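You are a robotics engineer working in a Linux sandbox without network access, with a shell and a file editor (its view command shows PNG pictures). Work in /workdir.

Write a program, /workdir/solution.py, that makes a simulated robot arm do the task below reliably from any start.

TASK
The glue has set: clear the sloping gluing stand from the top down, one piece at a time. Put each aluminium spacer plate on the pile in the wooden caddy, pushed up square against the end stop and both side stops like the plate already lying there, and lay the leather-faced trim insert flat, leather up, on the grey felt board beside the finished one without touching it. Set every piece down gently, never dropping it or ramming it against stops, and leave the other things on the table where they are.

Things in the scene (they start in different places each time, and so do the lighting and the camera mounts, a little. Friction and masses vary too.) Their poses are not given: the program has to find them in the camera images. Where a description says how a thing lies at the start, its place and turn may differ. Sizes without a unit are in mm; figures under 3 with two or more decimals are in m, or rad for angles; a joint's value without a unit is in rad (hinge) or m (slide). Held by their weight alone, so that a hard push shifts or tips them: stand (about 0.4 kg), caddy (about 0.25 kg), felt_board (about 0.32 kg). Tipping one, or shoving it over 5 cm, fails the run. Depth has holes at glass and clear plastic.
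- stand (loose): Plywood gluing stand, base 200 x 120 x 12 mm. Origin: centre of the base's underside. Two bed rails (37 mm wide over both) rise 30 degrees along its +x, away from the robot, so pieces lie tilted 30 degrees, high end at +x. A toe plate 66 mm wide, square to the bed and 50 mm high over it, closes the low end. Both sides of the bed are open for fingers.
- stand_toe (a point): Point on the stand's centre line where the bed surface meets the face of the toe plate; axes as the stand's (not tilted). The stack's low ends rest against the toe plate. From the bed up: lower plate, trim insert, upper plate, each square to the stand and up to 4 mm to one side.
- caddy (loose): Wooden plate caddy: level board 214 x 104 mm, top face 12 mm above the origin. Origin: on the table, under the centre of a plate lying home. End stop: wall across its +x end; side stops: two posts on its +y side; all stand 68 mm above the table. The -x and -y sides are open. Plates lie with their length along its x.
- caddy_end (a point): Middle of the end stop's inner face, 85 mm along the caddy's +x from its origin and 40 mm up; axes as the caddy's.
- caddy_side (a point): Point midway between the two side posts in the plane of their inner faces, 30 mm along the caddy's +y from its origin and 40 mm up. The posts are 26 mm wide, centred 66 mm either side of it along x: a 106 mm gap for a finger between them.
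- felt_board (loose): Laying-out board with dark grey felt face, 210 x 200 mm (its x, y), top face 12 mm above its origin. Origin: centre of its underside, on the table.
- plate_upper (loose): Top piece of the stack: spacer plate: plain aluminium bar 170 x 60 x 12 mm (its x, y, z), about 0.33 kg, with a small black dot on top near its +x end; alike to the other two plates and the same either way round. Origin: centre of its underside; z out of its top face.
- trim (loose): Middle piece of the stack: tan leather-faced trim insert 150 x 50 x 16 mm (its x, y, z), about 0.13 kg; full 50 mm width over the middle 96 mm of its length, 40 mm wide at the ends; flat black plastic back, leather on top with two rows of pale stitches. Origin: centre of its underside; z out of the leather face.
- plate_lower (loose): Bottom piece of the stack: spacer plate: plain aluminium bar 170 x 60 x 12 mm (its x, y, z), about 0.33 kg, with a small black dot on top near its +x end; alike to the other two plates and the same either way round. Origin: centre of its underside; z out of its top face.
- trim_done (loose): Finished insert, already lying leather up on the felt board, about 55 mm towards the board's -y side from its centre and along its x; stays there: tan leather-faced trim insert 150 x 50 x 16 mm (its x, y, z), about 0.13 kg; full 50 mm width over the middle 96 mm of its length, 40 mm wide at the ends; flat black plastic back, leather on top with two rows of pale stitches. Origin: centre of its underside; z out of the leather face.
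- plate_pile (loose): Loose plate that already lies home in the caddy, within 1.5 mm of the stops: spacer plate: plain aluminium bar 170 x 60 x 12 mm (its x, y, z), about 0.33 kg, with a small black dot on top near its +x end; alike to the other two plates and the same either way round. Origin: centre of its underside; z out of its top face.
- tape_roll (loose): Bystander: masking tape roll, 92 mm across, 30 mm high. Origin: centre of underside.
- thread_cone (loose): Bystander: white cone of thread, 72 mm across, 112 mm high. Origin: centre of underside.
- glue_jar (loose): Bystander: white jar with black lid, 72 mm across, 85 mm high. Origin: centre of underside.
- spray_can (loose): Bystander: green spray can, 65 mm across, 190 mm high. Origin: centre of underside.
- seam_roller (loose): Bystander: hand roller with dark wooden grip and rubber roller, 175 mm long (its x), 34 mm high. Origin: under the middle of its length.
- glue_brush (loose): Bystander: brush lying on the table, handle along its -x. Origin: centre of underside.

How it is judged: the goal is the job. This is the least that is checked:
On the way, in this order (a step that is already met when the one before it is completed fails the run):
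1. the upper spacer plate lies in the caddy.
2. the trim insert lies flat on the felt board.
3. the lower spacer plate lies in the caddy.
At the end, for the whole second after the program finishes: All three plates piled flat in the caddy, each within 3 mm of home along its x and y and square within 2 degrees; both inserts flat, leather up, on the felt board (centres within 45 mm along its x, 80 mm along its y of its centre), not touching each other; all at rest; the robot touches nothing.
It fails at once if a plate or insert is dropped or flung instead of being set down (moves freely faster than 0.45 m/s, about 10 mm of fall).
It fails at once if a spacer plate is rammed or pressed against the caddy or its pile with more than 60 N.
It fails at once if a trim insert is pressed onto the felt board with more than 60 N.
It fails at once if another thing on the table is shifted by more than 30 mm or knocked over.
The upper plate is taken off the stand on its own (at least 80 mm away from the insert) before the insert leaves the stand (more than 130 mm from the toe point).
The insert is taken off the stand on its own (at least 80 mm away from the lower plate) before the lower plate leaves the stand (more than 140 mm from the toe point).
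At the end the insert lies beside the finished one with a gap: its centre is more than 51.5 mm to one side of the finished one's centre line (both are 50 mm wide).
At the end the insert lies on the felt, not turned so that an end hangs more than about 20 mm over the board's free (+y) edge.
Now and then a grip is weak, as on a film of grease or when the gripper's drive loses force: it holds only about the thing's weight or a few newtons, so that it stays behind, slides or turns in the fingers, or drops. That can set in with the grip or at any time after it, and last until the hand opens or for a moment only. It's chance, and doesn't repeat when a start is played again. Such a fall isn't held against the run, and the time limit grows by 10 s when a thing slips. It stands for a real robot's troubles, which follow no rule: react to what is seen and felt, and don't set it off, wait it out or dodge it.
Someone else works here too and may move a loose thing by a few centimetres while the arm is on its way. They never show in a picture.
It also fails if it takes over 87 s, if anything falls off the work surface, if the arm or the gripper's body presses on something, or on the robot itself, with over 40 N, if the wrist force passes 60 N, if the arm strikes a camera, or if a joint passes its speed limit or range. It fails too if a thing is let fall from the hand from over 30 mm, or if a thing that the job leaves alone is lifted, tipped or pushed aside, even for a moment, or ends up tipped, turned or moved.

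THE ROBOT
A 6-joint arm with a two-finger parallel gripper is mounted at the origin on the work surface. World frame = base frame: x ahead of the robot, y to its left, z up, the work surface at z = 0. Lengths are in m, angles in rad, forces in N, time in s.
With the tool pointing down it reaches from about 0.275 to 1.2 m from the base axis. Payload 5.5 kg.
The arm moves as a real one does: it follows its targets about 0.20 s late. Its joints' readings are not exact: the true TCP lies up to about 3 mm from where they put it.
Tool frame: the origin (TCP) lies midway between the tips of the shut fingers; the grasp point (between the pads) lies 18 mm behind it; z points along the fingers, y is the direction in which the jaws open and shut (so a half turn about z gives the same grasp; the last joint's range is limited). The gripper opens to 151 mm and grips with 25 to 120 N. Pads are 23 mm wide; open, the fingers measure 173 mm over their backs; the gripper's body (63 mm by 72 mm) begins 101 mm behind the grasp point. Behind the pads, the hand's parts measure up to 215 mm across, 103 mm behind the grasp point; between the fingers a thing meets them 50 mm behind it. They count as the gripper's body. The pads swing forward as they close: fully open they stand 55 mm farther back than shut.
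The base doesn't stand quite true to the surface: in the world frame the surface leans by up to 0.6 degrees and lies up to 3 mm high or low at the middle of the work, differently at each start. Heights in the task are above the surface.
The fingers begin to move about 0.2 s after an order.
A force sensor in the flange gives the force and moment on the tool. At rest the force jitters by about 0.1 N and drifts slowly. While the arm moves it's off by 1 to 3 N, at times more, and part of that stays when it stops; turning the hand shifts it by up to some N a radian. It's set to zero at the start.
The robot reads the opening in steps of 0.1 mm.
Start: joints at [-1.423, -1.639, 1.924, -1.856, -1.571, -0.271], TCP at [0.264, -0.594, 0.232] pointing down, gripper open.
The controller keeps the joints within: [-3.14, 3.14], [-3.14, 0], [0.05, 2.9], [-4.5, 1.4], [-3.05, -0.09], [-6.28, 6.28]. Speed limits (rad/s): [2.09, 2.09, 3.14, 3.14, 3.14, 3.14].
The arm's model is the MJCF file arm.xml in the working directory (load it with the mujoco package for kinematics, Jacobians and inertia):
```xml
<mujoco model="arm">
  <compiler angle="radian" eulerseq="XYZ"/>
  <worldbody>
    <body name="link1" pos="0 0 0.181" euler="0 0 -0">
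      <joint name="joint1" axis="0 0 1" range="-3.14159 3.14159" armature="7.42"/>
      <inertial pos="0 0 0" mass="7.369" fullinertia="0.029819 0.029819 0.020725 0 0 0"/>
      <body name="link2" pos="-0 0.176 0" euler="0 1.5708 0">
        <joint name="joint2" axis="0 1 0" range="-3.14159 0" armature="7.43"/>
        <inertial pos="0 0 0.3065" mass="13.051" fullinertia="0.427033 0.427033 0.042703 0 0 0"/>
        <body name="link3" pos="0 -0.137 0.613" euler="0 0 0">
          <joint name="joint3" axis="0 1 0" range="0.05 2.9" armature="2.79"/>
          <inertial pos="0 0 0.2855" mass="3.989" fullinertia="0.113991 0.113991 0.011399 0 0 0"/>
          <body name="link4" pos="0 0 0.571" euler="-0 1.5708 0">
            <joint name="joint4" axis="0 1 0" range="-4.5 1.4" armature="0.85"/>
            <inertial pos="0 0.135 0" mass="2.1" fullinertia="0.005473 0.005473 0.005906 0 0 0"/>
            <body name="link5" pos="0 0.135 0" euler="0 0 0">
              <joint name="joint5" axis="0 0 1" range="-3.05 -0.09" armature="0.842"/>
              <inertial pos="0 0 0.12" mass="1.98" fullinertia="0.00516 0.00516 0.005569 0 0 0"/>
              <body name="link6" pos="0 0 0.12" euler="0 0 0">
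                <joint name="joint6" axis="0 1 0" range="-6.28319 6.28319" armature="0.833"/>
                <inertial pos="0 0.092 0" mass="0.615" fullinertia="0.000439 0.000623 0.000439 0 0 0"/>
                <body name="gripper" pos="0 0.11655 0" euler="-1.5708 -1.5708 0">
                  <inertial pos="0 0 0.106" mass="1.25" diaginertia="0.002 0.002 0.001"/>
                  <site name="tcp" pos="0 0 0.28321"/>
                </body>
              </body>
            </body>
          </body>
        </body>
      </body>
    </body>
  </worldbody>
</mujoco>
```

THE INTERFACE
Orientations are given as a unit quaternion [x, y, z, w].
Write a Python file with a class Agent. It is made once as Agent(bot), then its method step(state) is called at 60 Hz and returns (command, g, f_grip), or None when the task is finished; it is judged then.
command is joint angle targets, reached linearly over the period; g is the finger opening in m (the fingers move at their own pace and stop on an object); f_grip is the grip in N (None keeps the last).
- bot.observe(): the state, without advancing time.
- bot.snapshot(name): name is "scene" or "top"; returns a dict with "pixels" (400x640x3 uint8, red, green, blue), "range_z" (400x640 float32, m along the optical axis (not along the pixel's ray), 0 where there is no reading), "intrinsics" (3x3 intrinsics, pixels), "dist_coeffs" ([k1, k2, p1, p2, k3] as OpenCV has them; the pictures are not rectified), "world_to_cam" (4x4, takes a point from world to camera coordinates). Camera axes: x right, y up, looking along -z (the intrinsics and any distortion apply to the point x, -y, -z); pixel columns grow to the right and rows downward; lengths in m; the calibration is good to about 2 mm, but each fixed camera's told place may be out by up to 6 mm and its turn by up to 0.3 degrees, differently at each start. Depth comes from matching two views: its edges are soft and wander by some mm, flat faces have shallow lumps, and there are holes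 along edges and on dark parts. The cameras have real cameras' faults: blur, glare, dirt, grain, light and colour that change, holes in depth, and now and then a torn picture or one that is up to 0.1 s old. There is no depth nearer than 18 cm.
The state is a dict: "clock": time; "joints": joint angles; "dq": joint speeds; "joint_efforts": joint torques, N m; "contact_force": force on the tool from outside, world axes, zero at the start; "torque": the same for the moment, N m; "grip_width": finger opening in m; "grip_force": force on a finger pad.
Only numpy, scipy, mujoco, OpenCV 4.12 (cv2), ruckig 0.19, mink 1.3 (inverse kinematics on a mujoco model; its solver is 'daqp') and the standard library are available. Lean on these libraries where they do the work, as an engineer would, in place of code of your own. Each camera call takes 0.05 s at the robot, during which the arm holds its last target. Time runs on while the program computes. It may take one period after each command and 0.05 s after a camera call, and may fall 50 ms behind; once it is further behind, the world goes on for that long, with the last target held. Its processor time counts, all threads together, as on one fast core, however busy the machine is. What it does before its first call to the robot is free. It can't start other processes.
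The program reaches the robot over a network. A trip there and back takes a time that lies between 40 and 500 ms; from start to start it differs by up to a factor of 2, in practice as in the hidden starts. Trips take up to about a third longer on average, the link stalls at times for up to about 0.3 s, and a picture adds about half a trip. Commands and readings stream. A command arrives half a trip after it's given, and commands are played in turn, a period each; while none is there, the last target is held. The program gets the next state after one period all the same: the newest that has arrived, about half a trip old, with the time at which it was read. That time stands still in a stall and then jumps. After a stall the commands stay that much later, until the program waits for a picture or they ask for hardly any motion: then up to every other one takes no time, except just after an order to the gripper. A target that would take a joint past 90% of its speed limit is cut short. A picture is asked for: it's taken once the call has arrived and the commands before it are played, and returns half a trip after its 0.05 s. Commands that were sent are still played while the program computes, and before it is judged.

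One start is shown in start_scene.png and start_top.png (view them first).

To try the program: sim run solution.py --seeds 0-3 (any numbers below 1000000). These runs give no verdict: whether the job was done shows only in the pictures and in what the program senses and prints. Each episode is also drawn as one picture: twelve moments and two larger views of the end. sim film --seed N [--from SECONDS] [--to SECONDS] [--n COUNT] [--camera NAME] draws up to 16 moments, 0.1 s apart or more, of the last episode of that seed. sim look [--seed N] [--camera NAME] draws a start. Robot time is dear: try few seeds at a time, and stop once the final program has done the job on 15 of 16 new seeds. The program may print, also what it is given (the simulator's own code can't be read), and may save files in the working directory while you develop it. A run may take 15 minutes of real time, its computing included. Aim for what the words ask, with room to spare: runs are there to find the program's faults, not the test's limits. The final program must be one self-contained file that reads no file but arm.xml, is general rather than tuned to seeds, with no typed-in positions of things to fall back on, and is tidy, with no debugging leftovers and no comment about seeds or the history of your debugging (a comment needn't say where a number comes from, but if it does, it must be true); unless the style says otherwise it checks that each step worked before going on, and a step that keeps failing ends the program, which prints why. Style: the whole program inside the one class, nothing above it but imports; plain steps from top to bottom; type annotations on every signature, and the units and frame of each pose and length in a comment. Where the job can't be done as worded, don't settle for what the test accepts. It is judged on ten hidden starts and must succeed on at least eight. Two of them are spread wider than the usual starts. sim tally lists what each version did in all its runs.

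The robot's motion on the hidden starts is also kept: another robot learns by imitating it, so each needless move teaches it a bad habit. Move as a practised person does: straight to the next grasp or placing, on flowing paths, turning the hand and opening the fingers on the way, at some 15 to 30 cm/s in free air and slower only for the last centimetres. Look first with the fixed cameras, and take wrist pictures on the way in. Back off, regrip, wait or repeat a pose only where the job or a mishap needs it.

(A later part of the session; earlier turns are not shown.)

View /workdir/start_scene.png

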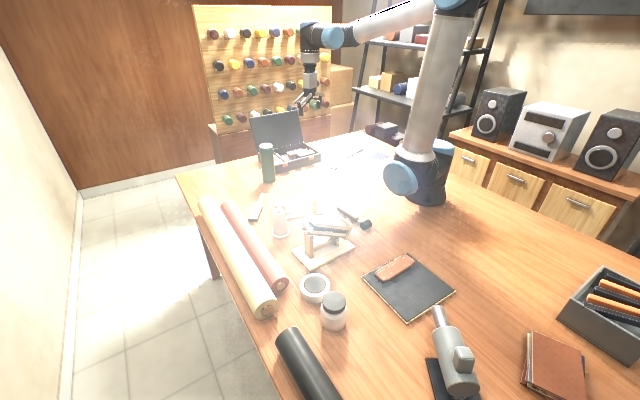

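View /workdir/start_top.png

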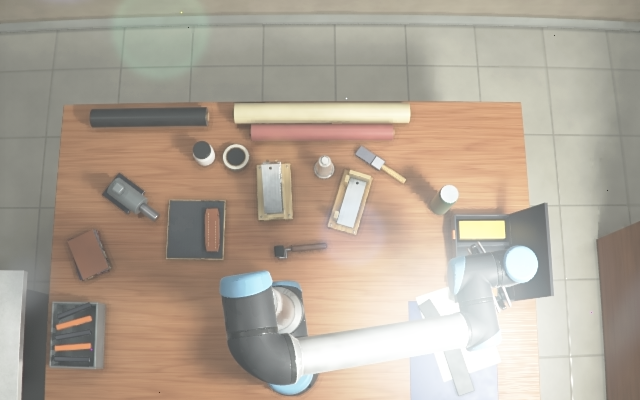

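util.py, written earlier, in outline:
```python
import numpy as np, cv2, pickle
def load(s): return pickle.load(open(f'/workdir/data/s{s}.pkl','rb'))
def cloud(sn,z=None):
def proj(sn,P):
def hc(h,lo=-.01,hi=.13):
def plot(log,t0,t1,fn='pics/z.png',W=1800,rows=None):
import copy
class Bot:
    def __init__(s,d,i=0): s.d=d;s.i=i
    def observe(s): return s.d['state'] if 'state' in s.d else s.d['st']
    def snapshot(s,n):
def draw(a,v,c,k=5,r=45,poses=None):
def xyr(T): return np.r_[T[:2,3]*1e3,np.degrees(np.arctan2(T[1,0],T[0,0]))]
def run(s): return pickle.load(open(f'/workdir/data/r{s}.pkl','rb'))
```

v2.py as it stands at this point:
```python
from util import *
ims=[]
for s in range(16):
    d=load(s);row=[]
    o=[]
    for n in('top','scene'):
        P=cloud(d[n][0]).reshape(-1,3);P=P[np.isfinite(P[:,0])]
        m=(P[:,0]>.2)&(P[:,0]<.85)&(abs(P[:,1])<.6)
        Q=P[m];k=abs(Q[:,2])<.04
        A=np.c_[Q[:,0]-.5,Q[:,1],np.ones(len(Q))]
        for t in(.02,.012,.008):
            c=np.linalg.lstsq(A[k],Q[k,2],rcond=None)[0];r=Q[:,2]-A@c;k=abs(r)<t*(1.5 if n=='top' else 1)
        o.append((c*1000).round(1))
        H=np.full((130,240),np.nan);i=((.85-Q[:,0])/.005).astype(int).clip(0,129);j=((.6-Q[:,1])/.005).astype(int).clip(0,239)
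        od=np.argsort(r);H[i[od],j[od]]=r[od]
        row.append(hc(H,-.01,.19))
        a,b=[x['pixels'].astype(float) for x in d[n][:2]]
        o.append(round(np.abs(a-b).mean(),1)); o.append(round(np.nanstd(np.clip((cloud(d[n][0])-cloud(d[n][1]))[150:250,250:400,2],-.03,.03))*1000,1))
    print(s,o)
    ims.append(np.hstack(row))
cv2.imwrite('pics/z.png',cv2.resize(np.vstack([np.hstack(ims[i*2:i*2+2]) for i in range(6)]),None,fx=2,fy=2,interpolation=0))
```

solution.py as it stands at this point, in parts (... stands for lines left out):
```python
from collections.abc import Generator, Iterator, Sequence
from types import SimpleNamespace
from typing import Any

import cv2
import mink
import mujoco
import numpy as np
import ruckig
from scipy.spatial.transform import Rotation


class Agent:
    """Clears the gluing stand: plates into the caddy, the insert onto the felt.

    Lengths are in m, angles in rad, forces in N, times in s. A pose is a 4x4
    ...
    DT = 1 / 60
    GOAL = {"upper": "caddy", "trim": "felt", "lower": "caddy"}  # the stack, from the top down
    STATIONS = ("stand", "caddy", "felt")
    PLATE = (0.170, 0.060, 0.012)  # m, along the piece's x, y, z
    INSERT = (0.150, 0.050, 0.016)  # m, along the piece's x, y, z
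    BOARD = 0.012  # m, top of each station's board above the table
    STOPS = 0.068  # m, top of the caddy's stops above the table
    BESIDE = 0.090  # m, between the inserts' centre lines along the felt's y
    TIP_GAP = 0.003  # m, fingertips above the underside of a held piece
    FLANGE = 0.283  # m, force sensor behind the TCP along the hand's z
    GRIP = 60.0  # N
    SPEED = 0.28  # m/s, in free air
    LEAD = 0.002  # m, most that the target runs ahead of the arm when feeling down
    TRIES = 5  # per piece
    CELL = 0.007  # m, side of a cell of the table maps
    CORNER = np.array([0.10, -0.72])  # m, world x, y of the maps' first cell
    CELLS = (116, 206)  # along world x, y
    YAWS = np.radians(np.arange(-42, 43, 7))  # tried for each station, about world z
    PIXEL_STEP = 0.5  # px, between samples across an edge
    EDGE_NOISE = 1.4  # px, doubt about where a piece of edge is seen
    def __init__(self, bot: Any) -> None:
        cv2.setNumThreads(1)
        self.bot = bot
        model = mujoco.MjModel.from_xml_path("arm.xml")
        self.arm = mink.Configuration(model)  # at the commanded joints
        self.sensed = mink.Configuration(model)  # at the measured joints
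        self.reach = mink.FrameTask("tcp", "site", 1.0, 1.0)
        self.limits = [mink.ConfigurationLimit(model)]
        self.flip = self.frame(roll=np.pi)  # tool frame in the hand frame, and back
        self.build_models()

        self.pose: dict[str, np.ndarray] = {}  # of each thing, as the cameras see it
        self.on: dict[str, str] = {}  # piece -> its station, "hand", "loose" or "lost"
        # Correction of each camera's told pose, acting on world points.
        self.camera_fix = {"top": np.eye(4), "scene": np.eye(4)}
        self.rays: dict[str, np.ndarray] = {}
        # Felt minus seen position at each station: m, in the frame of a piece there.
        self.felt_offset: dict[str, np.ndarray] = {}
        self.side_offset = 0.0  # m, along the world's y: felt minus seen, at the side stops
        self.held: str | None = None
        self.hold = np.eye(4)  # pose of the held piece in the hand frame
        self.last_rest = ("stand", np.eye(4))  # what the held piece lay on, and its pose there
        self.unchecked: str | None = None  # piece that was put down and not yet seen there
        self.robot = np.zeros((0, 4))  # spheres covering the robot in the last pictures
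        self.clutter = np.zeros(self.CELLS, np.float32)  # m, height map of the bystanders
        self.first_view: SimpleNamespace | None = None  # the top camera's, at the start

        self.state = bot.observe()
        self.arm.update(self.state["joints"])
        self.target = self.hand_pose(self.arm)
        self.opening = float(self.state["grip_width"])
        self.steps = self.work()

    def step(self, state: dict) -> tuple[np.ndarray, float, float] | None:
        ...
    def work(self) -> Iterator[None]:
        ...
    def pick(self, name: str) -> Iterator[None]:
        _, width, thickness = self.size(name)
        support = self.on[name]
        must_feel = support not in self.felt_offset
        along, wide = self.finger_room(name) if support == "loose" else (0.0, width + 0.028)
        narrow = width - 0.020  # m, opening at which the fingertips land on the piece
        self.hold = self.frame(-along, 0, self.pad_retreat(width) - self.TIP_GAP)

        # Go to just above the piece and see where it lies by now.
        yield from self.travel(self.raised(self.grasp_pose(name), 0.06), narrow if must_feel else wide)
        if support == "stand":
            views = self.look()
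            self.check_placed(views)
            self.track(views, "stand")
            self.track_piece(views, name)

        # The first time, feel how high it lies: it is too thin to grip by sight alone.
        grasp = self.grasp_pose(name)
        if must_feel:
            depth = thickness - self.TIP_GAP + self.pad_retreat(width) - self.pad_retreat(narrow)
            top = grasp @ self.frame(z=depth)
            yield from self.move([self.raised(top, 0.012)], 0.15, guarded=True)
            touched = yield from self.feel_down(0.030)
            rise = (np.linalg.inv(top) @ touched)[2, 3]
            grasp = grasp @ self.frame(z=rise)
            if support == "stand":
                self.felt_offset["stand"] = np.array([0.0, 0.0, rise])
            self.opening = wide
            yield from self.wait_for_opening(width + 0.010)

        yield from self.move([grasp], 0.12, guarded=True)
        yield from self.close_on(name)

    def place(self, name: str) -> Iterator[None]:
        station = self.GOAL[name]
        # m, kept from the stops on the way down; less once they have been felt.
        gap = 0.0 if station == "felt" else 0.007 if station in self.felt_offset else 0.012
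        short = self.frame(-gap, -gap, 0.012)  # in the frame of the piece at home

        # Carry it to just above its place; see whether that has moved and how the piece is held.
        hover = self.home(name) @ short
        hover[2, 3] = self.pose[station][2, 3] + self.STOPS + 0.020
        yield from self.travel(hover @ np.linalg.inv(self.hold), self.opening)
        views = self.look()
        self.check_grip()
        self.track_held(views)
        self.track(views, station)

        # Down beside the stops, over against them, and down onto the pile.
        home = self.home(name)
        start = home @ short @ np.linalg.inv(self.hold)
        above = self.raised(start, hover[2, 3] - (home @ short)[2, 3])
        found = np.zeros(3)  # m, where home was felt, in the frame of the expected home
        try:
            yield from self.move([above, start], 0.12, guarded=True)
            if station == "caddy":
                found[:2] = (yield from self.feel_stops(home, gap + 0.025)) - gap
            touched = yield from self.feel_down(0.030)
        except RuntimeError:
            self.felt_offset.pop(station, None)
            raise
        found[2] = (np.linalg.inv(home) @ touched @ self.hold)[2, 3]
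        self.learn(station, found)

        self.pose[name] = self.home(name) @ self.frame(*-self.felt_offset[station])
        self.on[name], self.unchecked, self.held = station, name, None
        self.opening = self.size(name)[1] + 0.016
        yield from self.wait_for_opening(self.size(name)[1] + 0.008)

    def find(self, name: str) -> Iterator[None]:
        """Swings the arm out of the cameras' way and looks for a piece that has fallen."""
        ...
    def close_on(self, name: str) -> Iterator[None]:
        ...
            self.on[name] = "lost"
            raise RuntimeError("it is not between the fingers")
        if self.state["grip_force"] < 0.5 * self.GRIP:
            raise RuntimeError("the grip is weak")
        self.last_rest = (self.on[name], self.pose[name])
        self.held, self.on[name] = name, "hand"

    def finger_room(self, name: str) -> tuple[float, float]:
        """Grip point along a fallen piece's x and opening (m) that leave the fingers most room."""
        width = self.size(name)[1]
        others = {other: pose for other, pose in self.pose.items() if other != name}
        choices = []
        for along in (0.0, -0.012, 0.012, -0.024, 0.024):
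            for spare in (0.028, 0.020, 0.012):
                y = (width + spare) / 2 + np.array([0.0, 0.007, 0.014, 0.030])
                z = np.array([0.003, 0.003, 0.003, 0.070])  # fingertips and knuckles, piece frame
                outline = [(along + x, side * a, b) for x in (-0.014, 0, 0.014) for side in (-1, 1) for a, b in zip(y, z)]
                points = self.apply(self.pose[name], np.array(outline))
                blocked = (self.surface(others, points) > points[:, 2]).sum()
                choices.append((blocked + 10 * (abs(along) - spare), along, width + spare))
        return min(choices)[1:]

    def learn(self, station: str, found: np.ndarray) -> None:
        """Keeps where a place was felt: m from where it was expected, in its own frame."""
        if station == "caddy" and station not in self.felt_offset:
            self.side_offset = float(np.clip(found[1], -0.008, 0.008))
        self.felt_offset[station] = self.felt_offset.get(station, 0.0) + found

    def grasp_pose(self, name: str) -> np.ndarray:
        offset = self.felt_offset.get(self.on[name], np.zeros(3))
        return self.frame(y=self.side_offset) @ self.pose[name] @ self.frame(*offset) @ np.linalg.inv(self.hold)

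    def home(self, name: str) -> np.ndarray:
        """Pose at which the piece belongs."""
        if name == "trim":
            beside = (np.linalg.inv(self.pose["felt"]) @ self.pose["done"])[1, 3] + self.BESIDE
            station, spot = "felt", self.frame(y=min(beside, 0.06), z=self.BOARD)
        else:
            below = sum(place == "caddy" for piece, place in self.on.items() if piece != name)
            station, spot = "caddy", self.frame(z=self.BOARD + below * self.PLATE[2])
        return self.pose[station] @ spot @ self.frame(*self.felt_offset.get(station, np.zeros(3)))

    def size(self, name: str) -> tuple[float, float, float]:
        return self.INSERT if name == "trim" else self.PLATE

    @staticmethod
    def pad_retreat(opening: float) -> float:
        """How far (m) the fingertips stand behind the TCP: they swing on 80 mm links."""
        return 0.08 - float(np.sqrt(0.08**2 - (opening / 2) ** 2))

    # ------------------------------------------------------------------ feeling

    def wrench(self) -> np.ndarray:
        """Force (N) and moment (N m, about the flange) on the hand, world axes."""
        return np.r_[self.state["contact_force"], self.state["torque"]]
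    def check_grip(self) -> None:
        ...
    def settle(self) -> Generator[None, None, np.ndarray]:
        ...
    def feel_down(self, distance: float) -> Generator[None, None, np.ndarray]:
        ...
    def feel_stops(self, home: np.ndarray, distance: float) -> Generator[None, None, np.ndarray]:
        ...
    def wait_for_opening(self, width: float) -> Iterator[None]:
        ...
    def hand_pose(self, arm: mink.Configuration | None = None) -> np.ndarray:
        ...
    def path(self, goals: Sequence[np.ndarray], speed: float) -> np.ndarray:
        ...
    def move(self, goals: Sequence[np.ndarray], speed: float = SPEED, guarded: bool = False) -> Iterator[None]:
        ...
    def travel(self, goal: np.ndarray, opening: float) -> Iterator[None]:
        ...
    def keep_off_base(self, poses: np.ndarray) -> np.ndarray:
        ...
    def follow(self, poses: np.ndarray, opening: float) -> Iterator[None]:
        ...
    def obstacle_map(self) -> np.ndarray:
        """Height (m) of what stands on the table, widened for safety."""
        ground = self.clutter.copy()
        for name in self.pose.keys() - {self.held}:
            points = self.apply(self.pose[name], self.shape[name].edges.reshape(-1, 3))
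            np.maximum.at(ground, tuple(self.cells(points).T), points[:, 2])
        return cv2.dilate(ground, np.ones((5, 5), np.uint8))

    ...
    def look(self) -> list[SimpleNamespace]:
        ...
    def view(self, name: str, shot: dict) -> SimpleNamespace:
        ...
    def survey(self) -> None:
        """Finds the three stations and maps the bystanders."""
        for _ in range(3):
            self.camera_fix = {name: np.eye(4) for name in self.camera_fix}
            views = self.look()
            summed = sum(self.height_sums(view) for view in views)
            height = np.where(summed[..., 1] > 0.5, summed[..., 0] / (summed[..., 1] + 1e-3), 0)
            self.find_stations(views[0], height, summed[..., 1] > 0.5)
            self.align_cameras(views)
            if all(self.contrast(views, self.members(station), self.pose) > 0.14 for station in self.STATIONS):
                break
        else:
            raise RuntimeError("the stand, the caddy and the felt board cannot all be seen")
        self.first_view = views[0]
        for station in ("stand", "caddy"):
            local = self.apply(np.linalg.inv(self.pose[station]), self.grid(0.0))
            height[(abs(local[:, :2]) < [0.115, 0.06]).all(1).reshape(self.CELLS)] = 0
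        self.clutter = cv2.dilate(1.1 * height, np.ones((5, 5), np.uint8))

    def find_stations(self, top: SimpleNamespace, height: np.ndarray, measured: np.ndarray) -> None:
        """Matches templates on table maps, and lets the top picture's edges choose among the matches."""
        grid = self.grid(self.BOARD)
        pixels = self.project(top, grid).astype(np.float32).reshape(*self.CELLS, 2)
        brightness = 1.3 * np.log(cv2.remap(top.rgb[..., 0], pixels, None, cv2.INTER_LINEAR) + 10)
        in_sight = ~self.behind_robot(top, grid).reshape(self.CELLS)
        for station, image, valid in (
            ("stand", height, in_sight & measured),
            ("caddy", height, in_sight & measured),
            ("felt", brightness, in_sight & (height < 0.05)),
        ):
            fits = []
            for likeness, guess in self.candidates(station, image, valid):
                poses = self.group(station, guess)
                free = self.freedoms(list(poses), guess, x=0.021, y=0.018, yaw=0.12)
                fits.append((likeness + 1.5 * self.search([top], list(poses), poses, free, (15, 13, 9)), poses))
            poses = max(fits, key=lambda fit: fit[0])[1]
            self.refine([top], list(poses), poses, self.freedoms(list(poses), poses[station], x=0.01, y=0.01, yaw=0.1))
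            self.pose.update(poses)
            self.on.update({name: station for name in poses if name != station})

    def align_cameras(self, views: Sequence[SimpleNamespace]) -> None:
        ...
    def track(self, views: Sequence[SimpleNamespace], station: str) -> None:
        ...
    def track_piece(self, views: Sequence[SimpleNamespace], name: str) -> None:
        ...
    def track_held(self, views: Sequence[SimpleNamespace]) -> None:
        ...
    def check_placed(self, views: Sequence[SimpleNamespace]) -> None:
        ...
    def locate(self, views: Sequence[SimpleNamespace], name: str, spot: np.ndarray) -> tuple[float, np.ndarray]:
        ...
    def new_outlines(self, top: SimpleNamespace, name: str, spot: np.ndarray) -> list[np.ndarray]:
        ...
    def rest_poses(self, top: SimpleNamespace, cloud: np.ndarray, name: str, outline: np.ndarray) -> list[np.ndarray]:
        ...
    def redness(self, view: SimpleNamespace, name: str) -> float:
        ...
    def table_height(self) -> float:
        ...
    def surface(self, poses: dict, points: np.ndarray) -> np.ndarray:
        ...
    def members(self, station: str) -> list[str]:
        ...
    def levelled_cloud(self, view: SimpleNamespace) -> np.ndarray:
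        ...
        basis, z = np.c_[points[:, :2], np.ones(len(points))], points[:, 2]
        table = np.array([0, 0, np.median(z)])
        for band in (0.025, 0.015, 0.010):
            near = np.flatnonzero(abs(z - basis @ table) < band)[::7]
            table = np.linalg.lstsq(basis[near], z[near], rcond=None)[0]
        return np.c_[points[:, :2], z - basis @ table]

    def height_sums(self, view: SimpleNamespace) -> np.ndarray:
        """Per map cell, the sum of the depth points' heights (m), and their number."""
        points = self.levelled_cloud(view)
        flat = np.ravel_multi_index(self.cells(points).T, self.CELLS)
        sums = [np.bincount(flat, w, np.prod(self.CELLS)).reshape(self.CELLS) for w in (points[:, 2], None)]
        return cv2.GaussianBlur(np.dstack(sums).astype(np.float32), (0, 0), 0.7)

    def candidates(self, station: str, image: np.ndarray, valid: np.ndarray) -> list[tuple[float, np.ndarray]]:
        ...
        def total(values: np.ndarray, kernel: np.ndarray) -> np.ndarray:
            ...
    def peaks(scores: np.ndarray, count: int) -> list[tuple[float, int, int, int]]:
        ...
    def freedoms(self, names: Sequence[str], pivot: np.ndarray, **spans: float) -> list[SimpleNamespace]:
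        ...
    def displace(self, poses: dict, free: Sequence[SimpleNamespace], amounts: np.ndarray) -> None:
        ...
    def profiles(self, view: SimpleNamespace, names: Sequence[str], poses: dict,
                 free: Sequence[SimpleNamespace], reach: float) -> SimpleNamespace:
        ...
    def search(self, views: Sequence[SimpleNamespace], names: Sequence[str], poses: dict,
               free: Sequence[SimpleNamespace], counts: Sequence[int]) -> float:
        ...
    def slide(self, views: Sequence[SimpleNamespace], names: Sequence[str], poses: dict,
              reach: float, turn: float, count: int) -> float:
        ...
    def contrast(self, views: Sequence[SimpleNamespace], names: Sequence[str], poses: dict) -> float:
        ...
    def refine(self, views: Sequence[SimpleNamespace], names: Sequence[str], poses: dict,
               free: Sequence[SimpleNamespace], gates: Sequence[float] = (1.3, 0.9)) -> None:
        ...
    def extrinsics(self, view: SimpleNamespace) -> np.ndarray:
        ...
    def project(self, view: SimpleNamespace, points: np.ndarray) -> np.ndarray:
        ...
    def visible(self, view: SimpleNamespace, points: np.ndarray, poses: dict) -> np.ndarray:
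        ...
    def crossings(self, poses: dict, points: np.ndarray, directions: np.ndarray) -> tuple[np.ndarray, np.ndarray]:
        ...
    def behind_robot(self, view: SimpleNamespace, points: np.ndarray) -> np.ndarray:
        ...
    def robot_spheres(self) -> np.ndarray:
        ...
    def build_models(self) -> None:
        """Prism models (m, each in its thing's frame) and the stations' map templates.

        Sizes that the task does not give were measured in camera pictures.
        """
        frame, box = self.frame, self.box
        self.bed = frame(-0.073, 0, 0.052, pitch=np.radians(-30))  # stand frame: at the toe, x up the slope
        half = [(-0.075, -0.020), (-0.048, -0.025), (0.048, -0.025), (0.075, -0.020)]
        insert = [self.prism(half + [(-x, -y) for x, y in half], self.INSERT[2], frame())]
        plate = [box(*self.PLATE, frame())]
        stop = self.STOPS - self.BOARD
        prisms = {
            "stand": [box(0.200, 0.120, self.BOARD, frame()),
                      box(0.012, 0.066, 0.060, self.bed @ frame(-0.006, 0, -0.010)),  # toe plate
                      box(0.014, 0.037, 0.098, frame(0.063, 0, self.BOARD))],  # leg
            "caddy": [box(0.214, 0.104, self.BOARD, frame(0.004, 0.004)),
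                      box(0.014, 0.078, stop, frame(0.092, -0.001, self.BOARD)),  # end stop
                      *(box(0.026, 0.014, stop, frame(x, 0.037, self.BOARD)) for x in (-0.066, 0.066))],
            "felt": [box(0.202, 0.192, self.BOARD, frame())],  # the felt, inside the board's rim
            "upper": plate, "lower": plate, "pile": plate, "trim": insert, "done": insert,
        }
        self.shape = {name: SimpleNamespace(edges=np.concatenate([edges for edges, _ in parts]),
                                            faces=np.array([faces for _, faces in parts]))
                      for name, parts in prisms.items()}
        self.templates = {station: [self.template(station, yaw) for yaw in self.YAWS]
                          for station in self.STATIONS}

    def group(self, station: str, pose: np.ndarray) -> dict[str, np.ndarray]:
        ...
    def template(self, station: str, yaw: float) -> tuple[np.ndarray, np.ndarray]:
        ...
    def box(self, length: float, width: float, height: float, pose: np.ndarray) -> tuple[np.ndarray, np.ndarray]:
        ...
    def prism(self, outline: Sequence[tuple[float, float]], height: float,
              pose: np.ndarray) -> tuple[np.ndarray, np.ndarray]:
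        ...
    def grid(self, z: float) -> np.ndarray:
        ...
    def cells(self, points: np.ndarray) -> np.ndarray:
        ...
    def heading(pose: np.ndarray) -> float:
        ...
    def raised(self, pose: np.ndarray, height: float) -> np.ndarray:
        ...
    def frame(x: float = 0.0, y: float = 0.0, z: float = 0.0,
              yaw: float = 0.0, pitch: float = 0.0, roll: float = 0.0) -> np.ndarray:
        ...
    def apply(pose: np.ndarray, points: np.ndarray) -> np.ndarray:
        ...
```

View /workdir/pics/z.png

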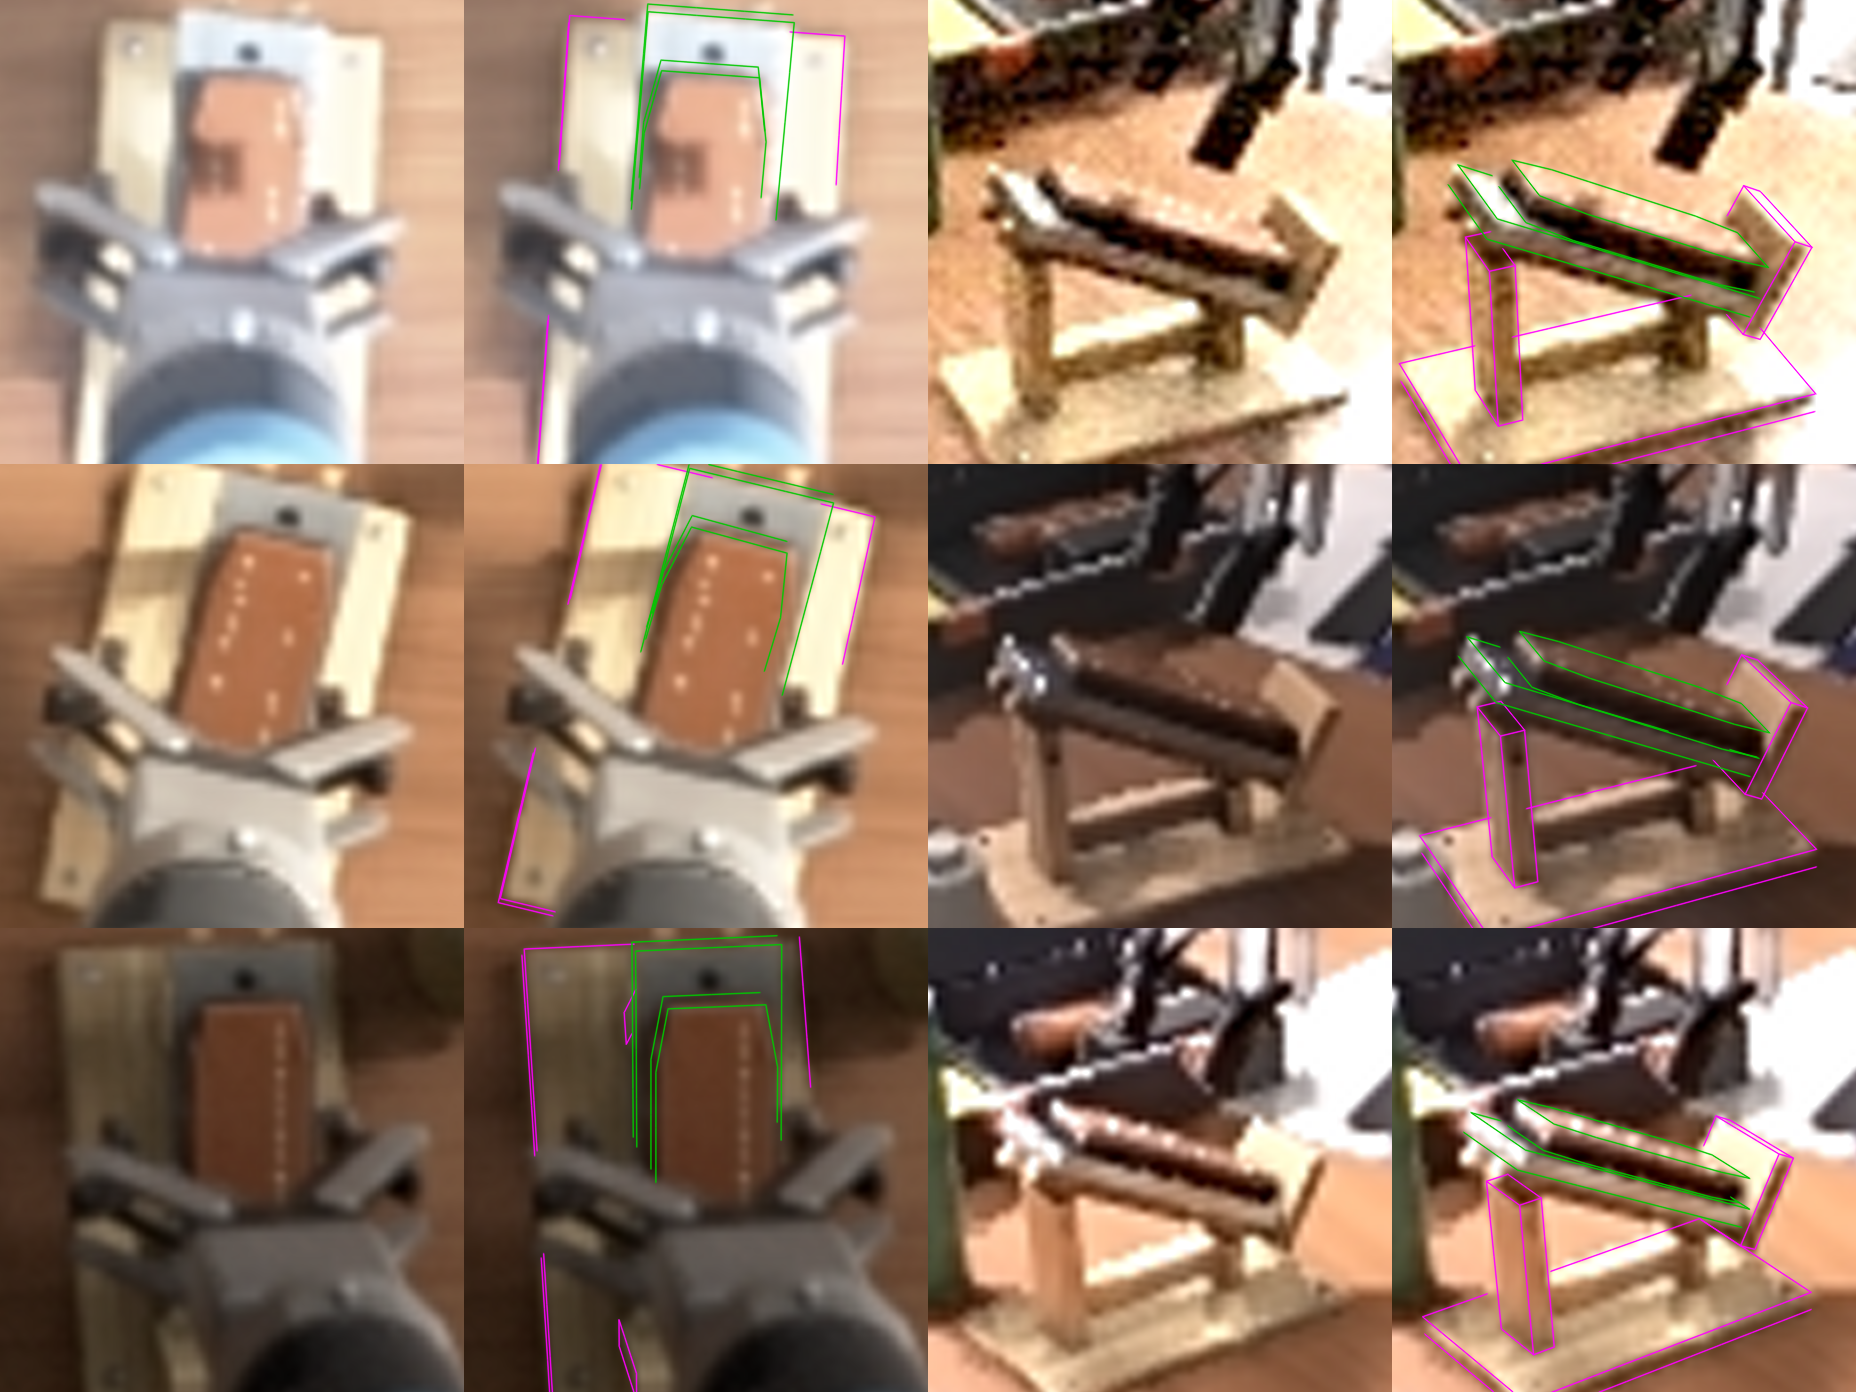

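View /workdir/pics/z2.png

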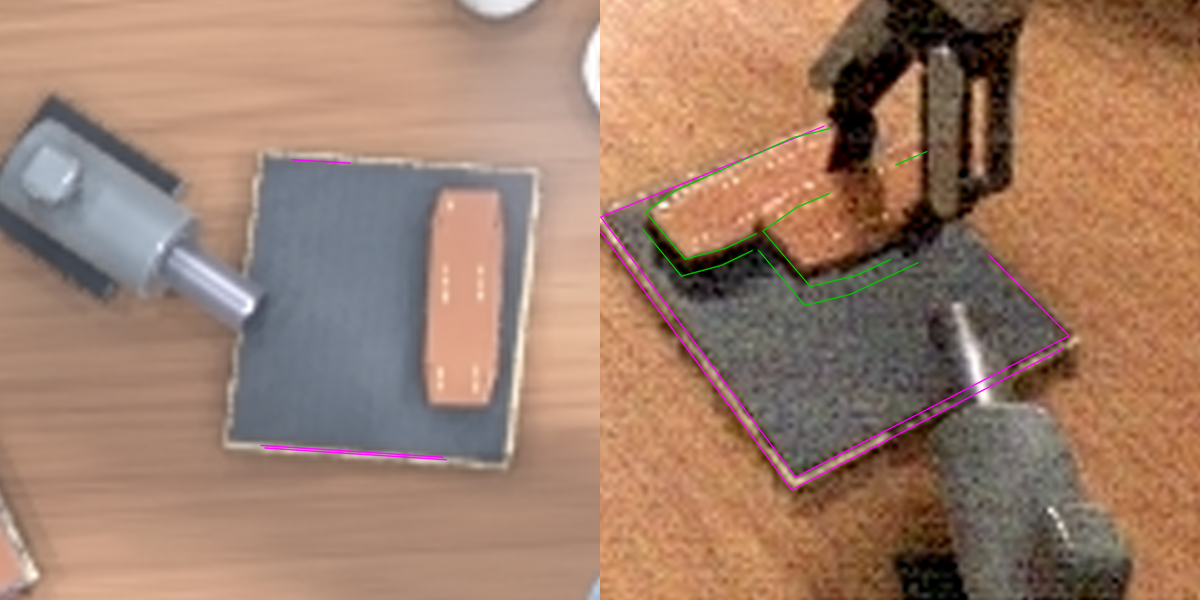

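```bash
cd /workdir; python - <<'E'
s=open('solution.py').read()
def rep(a,b):
    global s
    assert s.count(a)==1,(s.count(a),a);s=s.replace(a,b)
def between(a,b,new):
    global s
    i=s.index(a);j=s.index(b,i);s=s[:i]+new+s[j:]
rep("        self.side_offset = 0.0  # m, along the world's y: felt minus seen, at the side stops\n","")
rep("self.frame(y=self.side_offset) @ ","")
between("    def learn(","    def grasp_pose(","")
rep("        self.learn(station, found)\n","        self.felt_offset[station] = self.felt_offset.get(station, 0.0) + found\n")
rep("        self.clutter = np.zeros(self.CELLS, np.float32)  # m, height map of the bystanders\n","        self.clutter = np.zeros((0, 3))  # m, world points on the bystanders\n")
rep("    BESIDE = 0.090  # m, between the inserts' centre lines along the felt's y\n","")
rep("    TRIES = 5","    ROOM = 0.025  # m, wanted between the hand and a bystander\n    TRIES = 5")
rep("            summed = sum(self.height_sums(view) for view in views)\n","            clouds = [self.levelled_cloud(view) for view in views]\n            summed = self.height_sums(np.vstack(clouds))\n")
between('''        for station in ("stand", "caddy"):
            local''',"    def find_stations(",'''        self.clutter = self.bystanders(np.vstack(clouds))

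    def bystanders(self, cloud: np.ndarray) -> np.ndarray:
        """Top points (m, one a map cell) of all that stands up and is neither station nor robot."""
        points = cloud[cloud[:, 2] > 0.035]
        for station in ("stand", "caddy"):
            local = self.apply(np.linalg.inv(self.pose[station]), points)
            points = points[(abs(local[:, :2]) > [0.125, 0.065]).any(1)]
        points = points[(cdist(points, self.robot[:, :3]) > self.robot[:, 3] + 0.01).all(1)]
        index, top, count = tuple(self.cells(points).T), np.zeros(self.CELLS), np.zeros(self.CELLS)
        np.maximum.at(top, index, points[:, 2])
        np.add.at(count, index, 1)
        solid = (count > 1) & (cv2.blur(count, (3, 3)) > 1.5)  # stray points are sparse
        return np.c_[self.grid(0.0)[solid.ravel(), :2], top[solid]]

''')
rep("from scipy.spatial.transform","from scipy.spatial.distance import cdist\nfrom scipy.spatial.transform")
rep('''    def height_sums(self, view: SimpleNamespace) -> np.ndarray:''','''    def height_sums(self, points: np.ndarray) -> np.ndarray:''')
rep("        points = self.levelled_cloud(view)\n        flat","        flat")
rep("        ground = self.clutter.copy()\n","""        ground = np.zeros(self.CELLS)
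        ground[tuple(self.cells(self.clutter).T)] = self.clutter[:, 2]
        ground = cv2.dilate(ground, np.ones((5, 5), np.uint8))
""")
between("    def finger_room(","    def grasp_pose(",'''    def choose_grip(self, name: str) -> float:
        """Sets where along the piece to hold it, so that the hand has room; returns the opening (m)."""
        width = self.size(name)[1]
        others = {other: pose for other, pose in self.pose.items() if other != name}
        choices = []
        for along in (0.0, -0.012, 0.012, -0.022, 0.022):
            self.hold = self.frame(-along, 0, self.pad_retreat(width) - self.TIP_GAP)
            cost = 0.2 * abs(along)
            if self.GOAL[name] == "caddy":
                cost += self.crowding(self.home(name) @ self.frame(y=-0.004) @ np.linalg.inv(self.hold), width + 0.012)
            for spare in (0.028, 0.020, 0.014):
                outline = self.apply(self.grasp_pose(name), self.hand_outline(width + spare))
                blocked = np.mean(self.surface(others, outline) > outline[:, 2]) if self.on[name] == "loose" else 0
                crowding = self.crowding(self.grasp_pose(name), width + spare)
                choices.append((cost + blocked + crowding - 0.45 * spare, along, spare))
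        _, along, spare = min(choices)
        self.hold = self.frame(-along, 0, self.pad_retreat(width) - self.TIP_GAP)
        return width + spare

    def hand_outline(self, opening: float) -> np.ndarray:
        """Points (m, hand frame) up the outsides of both fingers, to the knuckles and the body."""
        profile = np.array([(0.002, 0.0), (0.012, 0.0), (0.014, 0.03), (0.025, 0.05), (0.032, 0.066), (0.024, 0.09)])
        profile = [*(profile + [opening / 2, self.pad_retreat(opening)]), (0.055, 0.13)]
        return np.array([(x, side * y, z) for y, z in profile for x in (-0.014, 0, 0.014) for side in (-1, 1)])

    def crowding(self, hand: np.ndarray, opening: float) -> float:
        """How much room (m) beside the bystanders the hand lacks, coming straight down to this pose."""
        outline = self.apply(hand, self.hand_outline(opening))
        near = self.clutter[np.linalg.norm(self.clutter[:, :2] - hand[:2, 3], axis=1) < 0.16]
        distance = cdist(outline[:, :2], near[:, :2])[outline[:, 2:] < near[:, 2] + 0.01]
        return self.ROOM - float(distance.min(initial=self.ROOM))

''')
rep('''        along, wide = self.finger_room(name) if support == "loose" else (0.0, width + 0.028)
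''','''        wide = self.choose_grip(name)
''')
rep('''        self.hold = self.frame(-along, 0, self.pad_retreat(width) - self.TIP_GAP)

        # Go to''','''
        # Go to''')
between("    def home(","    def size(",'''    def home(self, name: str) -> np.ndarray:
        """Pose at which the piece belongs."""
        station = self.GOAL[name]
        base = self.pose[station] @ self.frame(*self.felt_offset.get(station, np.zeros(3)))
        if station == "caddy":
            below = sum(place == "caddy" for piece, place in self.on.items() if piece != name)
            return base @ self.frame(z=self.BOARD + below * self.PLATE[2])
        # Level with the finished insert, unless a bystander reaches over the felt there.
        done = (np.linalg.inv(self.pose["felt"]) @ self.pose["done"])[1, 3]
        choices = []
        for x in np.linspace(-0.026, 0.026, 5):  # m, felt frame
            for apart in (0.088, 0.081, 0.075):  # m, between the inserts' centre lines
                pose = base @ self.frame(x, min(done + apart, 0.06), self.BOARD)
                crowding = self.crowding(pose @ np.linalg.inv(self.hold), self.INSERT[1] + 0.012)
                choices.append((crowding + 0.1 * abs(x) - 0.3 * apart, pose))
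        return min(choices, key=lambda choice: choice[0])[1]

''')
rep('''        self.pose[name] = self.home(name) @ self.frame(*-self.felt_offset[station])
''','''        self.pose[name] = home @ self.frame(*(found - self.felt_offset[station]))
''')
rep('''        self.opening = self.size(name)[1] + 0.016
        yield from self.wait_for_opening(self.size(name)[1] + 0.008)''','''        self.opening = self.size(name)[1] + 0.012
        yield from self.wait_for_opening(self.opening - 0.005)''')
open('solution.py','w').write(s)
s=open('dev_tail.py').read()
i=s.index("    def learn(");j=s.index("    def save")
s=s[:i]+"""    def place(s,n):
        yield from super().place(n)
        print('%.1f PUT'%s.state['clock'],n,{k:(v*1e3).round(1).tolist() for k,v in s.felt_offset.items()},'along',round(-s.hold[0,3]*1e3),'crowd',round(s.crowding(s.target,s.opening)*1e3))
"""+s[j:]
open('dev_tail.py','w').write(s)
E
cat > t4.py <<'E'
from util import *;from solution import Agent
import time
np.set_printoptions(precision=0,suppress=True,linewidth=200);ims=[]
for s in range(16):
    a=Agent(Bot(load(s)));t0=time.time();a.survey();t0=time.time()-t0;a.ROOM=.06;inv=np.linalg.inv
    a.hold=a.frame(z=.003);o=[a.crowding(a.grasp_pose('lower'),.088),a.crowding(a.home('upper')@inv(a.hold),.072),a.crowding(a.pose['felt']@a.frame(0,.033,.009),.062)];a.ROOM=.025
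    t=time.time();w=a.choose_grip('upper');t=time.time()-t;al=a.hold[0,3];a.choose_grip('trim');h=a.home('trim')
    print(s,round(t0,2),60-np.array(o)*1e3,'grip',w,al,'felt',(inv(a.pose['felt'])@h)[:2,3]*1e3,round(25-1e3*a.crowding(h@inv(a.hold),.062)),round(t,3))
    im=hc(a.obstacle_map(),0,.2)//2
    for c,z in zip(a.cells(a.clutter),a.clutter[:,2]): im[tuple(c)]=hc(np.array([[z]]),0,.2)[0,0]
    ims.append(im[::-1,::-1])
cv2.imwrite('pics/z.png',cv2.resize(np.vstack([np.hstack(ims[i*4:i*4+4]) for i in range(4)]),None,fx=2.3,fy=2.3,interpolation=0))
E
cat > t3.py <<'E'
from util import *
from multiprocessing import Pool
np.set_printoptions(precision=1,suppress=True,linewidth=200)
src=open('solution.py').read();D=[load(s) for s in range(16)]
def one(rep):
    s=src
    for a,b in rep: assert a in s;s=s.replace(a,b)
    ns={};exec(s,ns);sc=[]
    for d in D:
        a=ns['Agent'](Bot(d));a.survey();vs=a.look()
        sc.append([a.contrast([v],[n],a.pose) for n in('done','pile','upper') for v in vs])
    return rep,np.mean(sc,0)*100
F='half = [(-0.075, -0.020), (-0.048, -0.025), (0.048, -0.025), (0.075, -0.020)]'
R=[[(F,f'half = [(-0.075+{e}, -0.020+{e}), (-0.048, -0.025+{e}), (0.048, -0.025+{e}), (0.075-{e}, -0.020+{e})]'),('box(*self.PLATE, frame())',f'box(.17-{e},.06-{e},.012,frame())')] for e in(0,.001,.002,.003)]
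for r in Pool(4).map(one,R):print(r[0][1][1],*r[1:])
E
export OPENBLAS_NUM_THREADS=1; python t4.py; python t3.py
```

View /workdir/pics/z.png

```text
0 0.86 [60. 60. 60.] grip 0.088 -0.0 felt [ 0. 39.] 25 0.005
1 0.9 [60. 60. 30.] grip 0.088 -0.0 felt [ 0. 33.] 25 0.011
2 0.95 [60. 60. 13.] grip 0.088 -0.0 felt [ 0. 41.] 25 0.007
3 0.87 [60. 60. 55.] grip 0.088 -0.0 felt [ 0. 32.] 25 0.006
4 0.8 [60. 39. 60.] grip 0.088 -0.0 felt [ 0. 34.] 25 0.009
5 0.89 [60. 60.  1.] grip 0.088 -0.0 felt [26. 15.] 11 0.006
6 0.95 [38. 60.  2.] grip 0.088 -0.0 felt [26. 23.] 16 0.008
7 0.97 [60. 60. 60.] grip 0.088 -0.0 felt [-0. 32.] 25 0.009
8 0.95 [60. 60. 60.] grip 0.088 -0.0 felt [-0. 31.] 25 0.008
9 0.95 [60. 56. 35.] grip 0.088 -0.0 felt [ 0. 31.] 25 0.006
10 0.76 [60. 23. 60.] grip 0.088 -0.0 felt [ 0. 30.] 25 0.006
11 0.74 [60. 60. 35.] grip 0.088 -0.0 felt [-0. 28.] 25 0.006
12 0.82 [42. 60. 60.] grip 0.088 -0.0 felt [-0. 33.] 25 0.006
13 0.91 [52. 60. 46.] grip 0.088 -0.0 felt [-0. 26.] 25 0.007
14 0.89 [60.  6. 60.] grip 0.088 0.012 felt [ 0. 37.] 25 0.007
15 0.98 [60. 60. 20.] grip 0.088 -0.0 felt [-26.  29.] 25 0.005
box(.17-0,.06-0,.012,frame()) [45.  36.9 49.1 19.4 30.  27.9]
box(.17-0.001,.06-0.001,.012,frame()) [44.5 35.2 53.8 17.6 32.3 27.1]
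box(.17-0.002,.06-0.002,.012,frame()) [33.  29.  53.3 14.9 33.3 28.1]
box(.17-0.003,.06-0.003,.012,frame()) [19.1 19.1 47.1 11.3 31.2 27.5]
```

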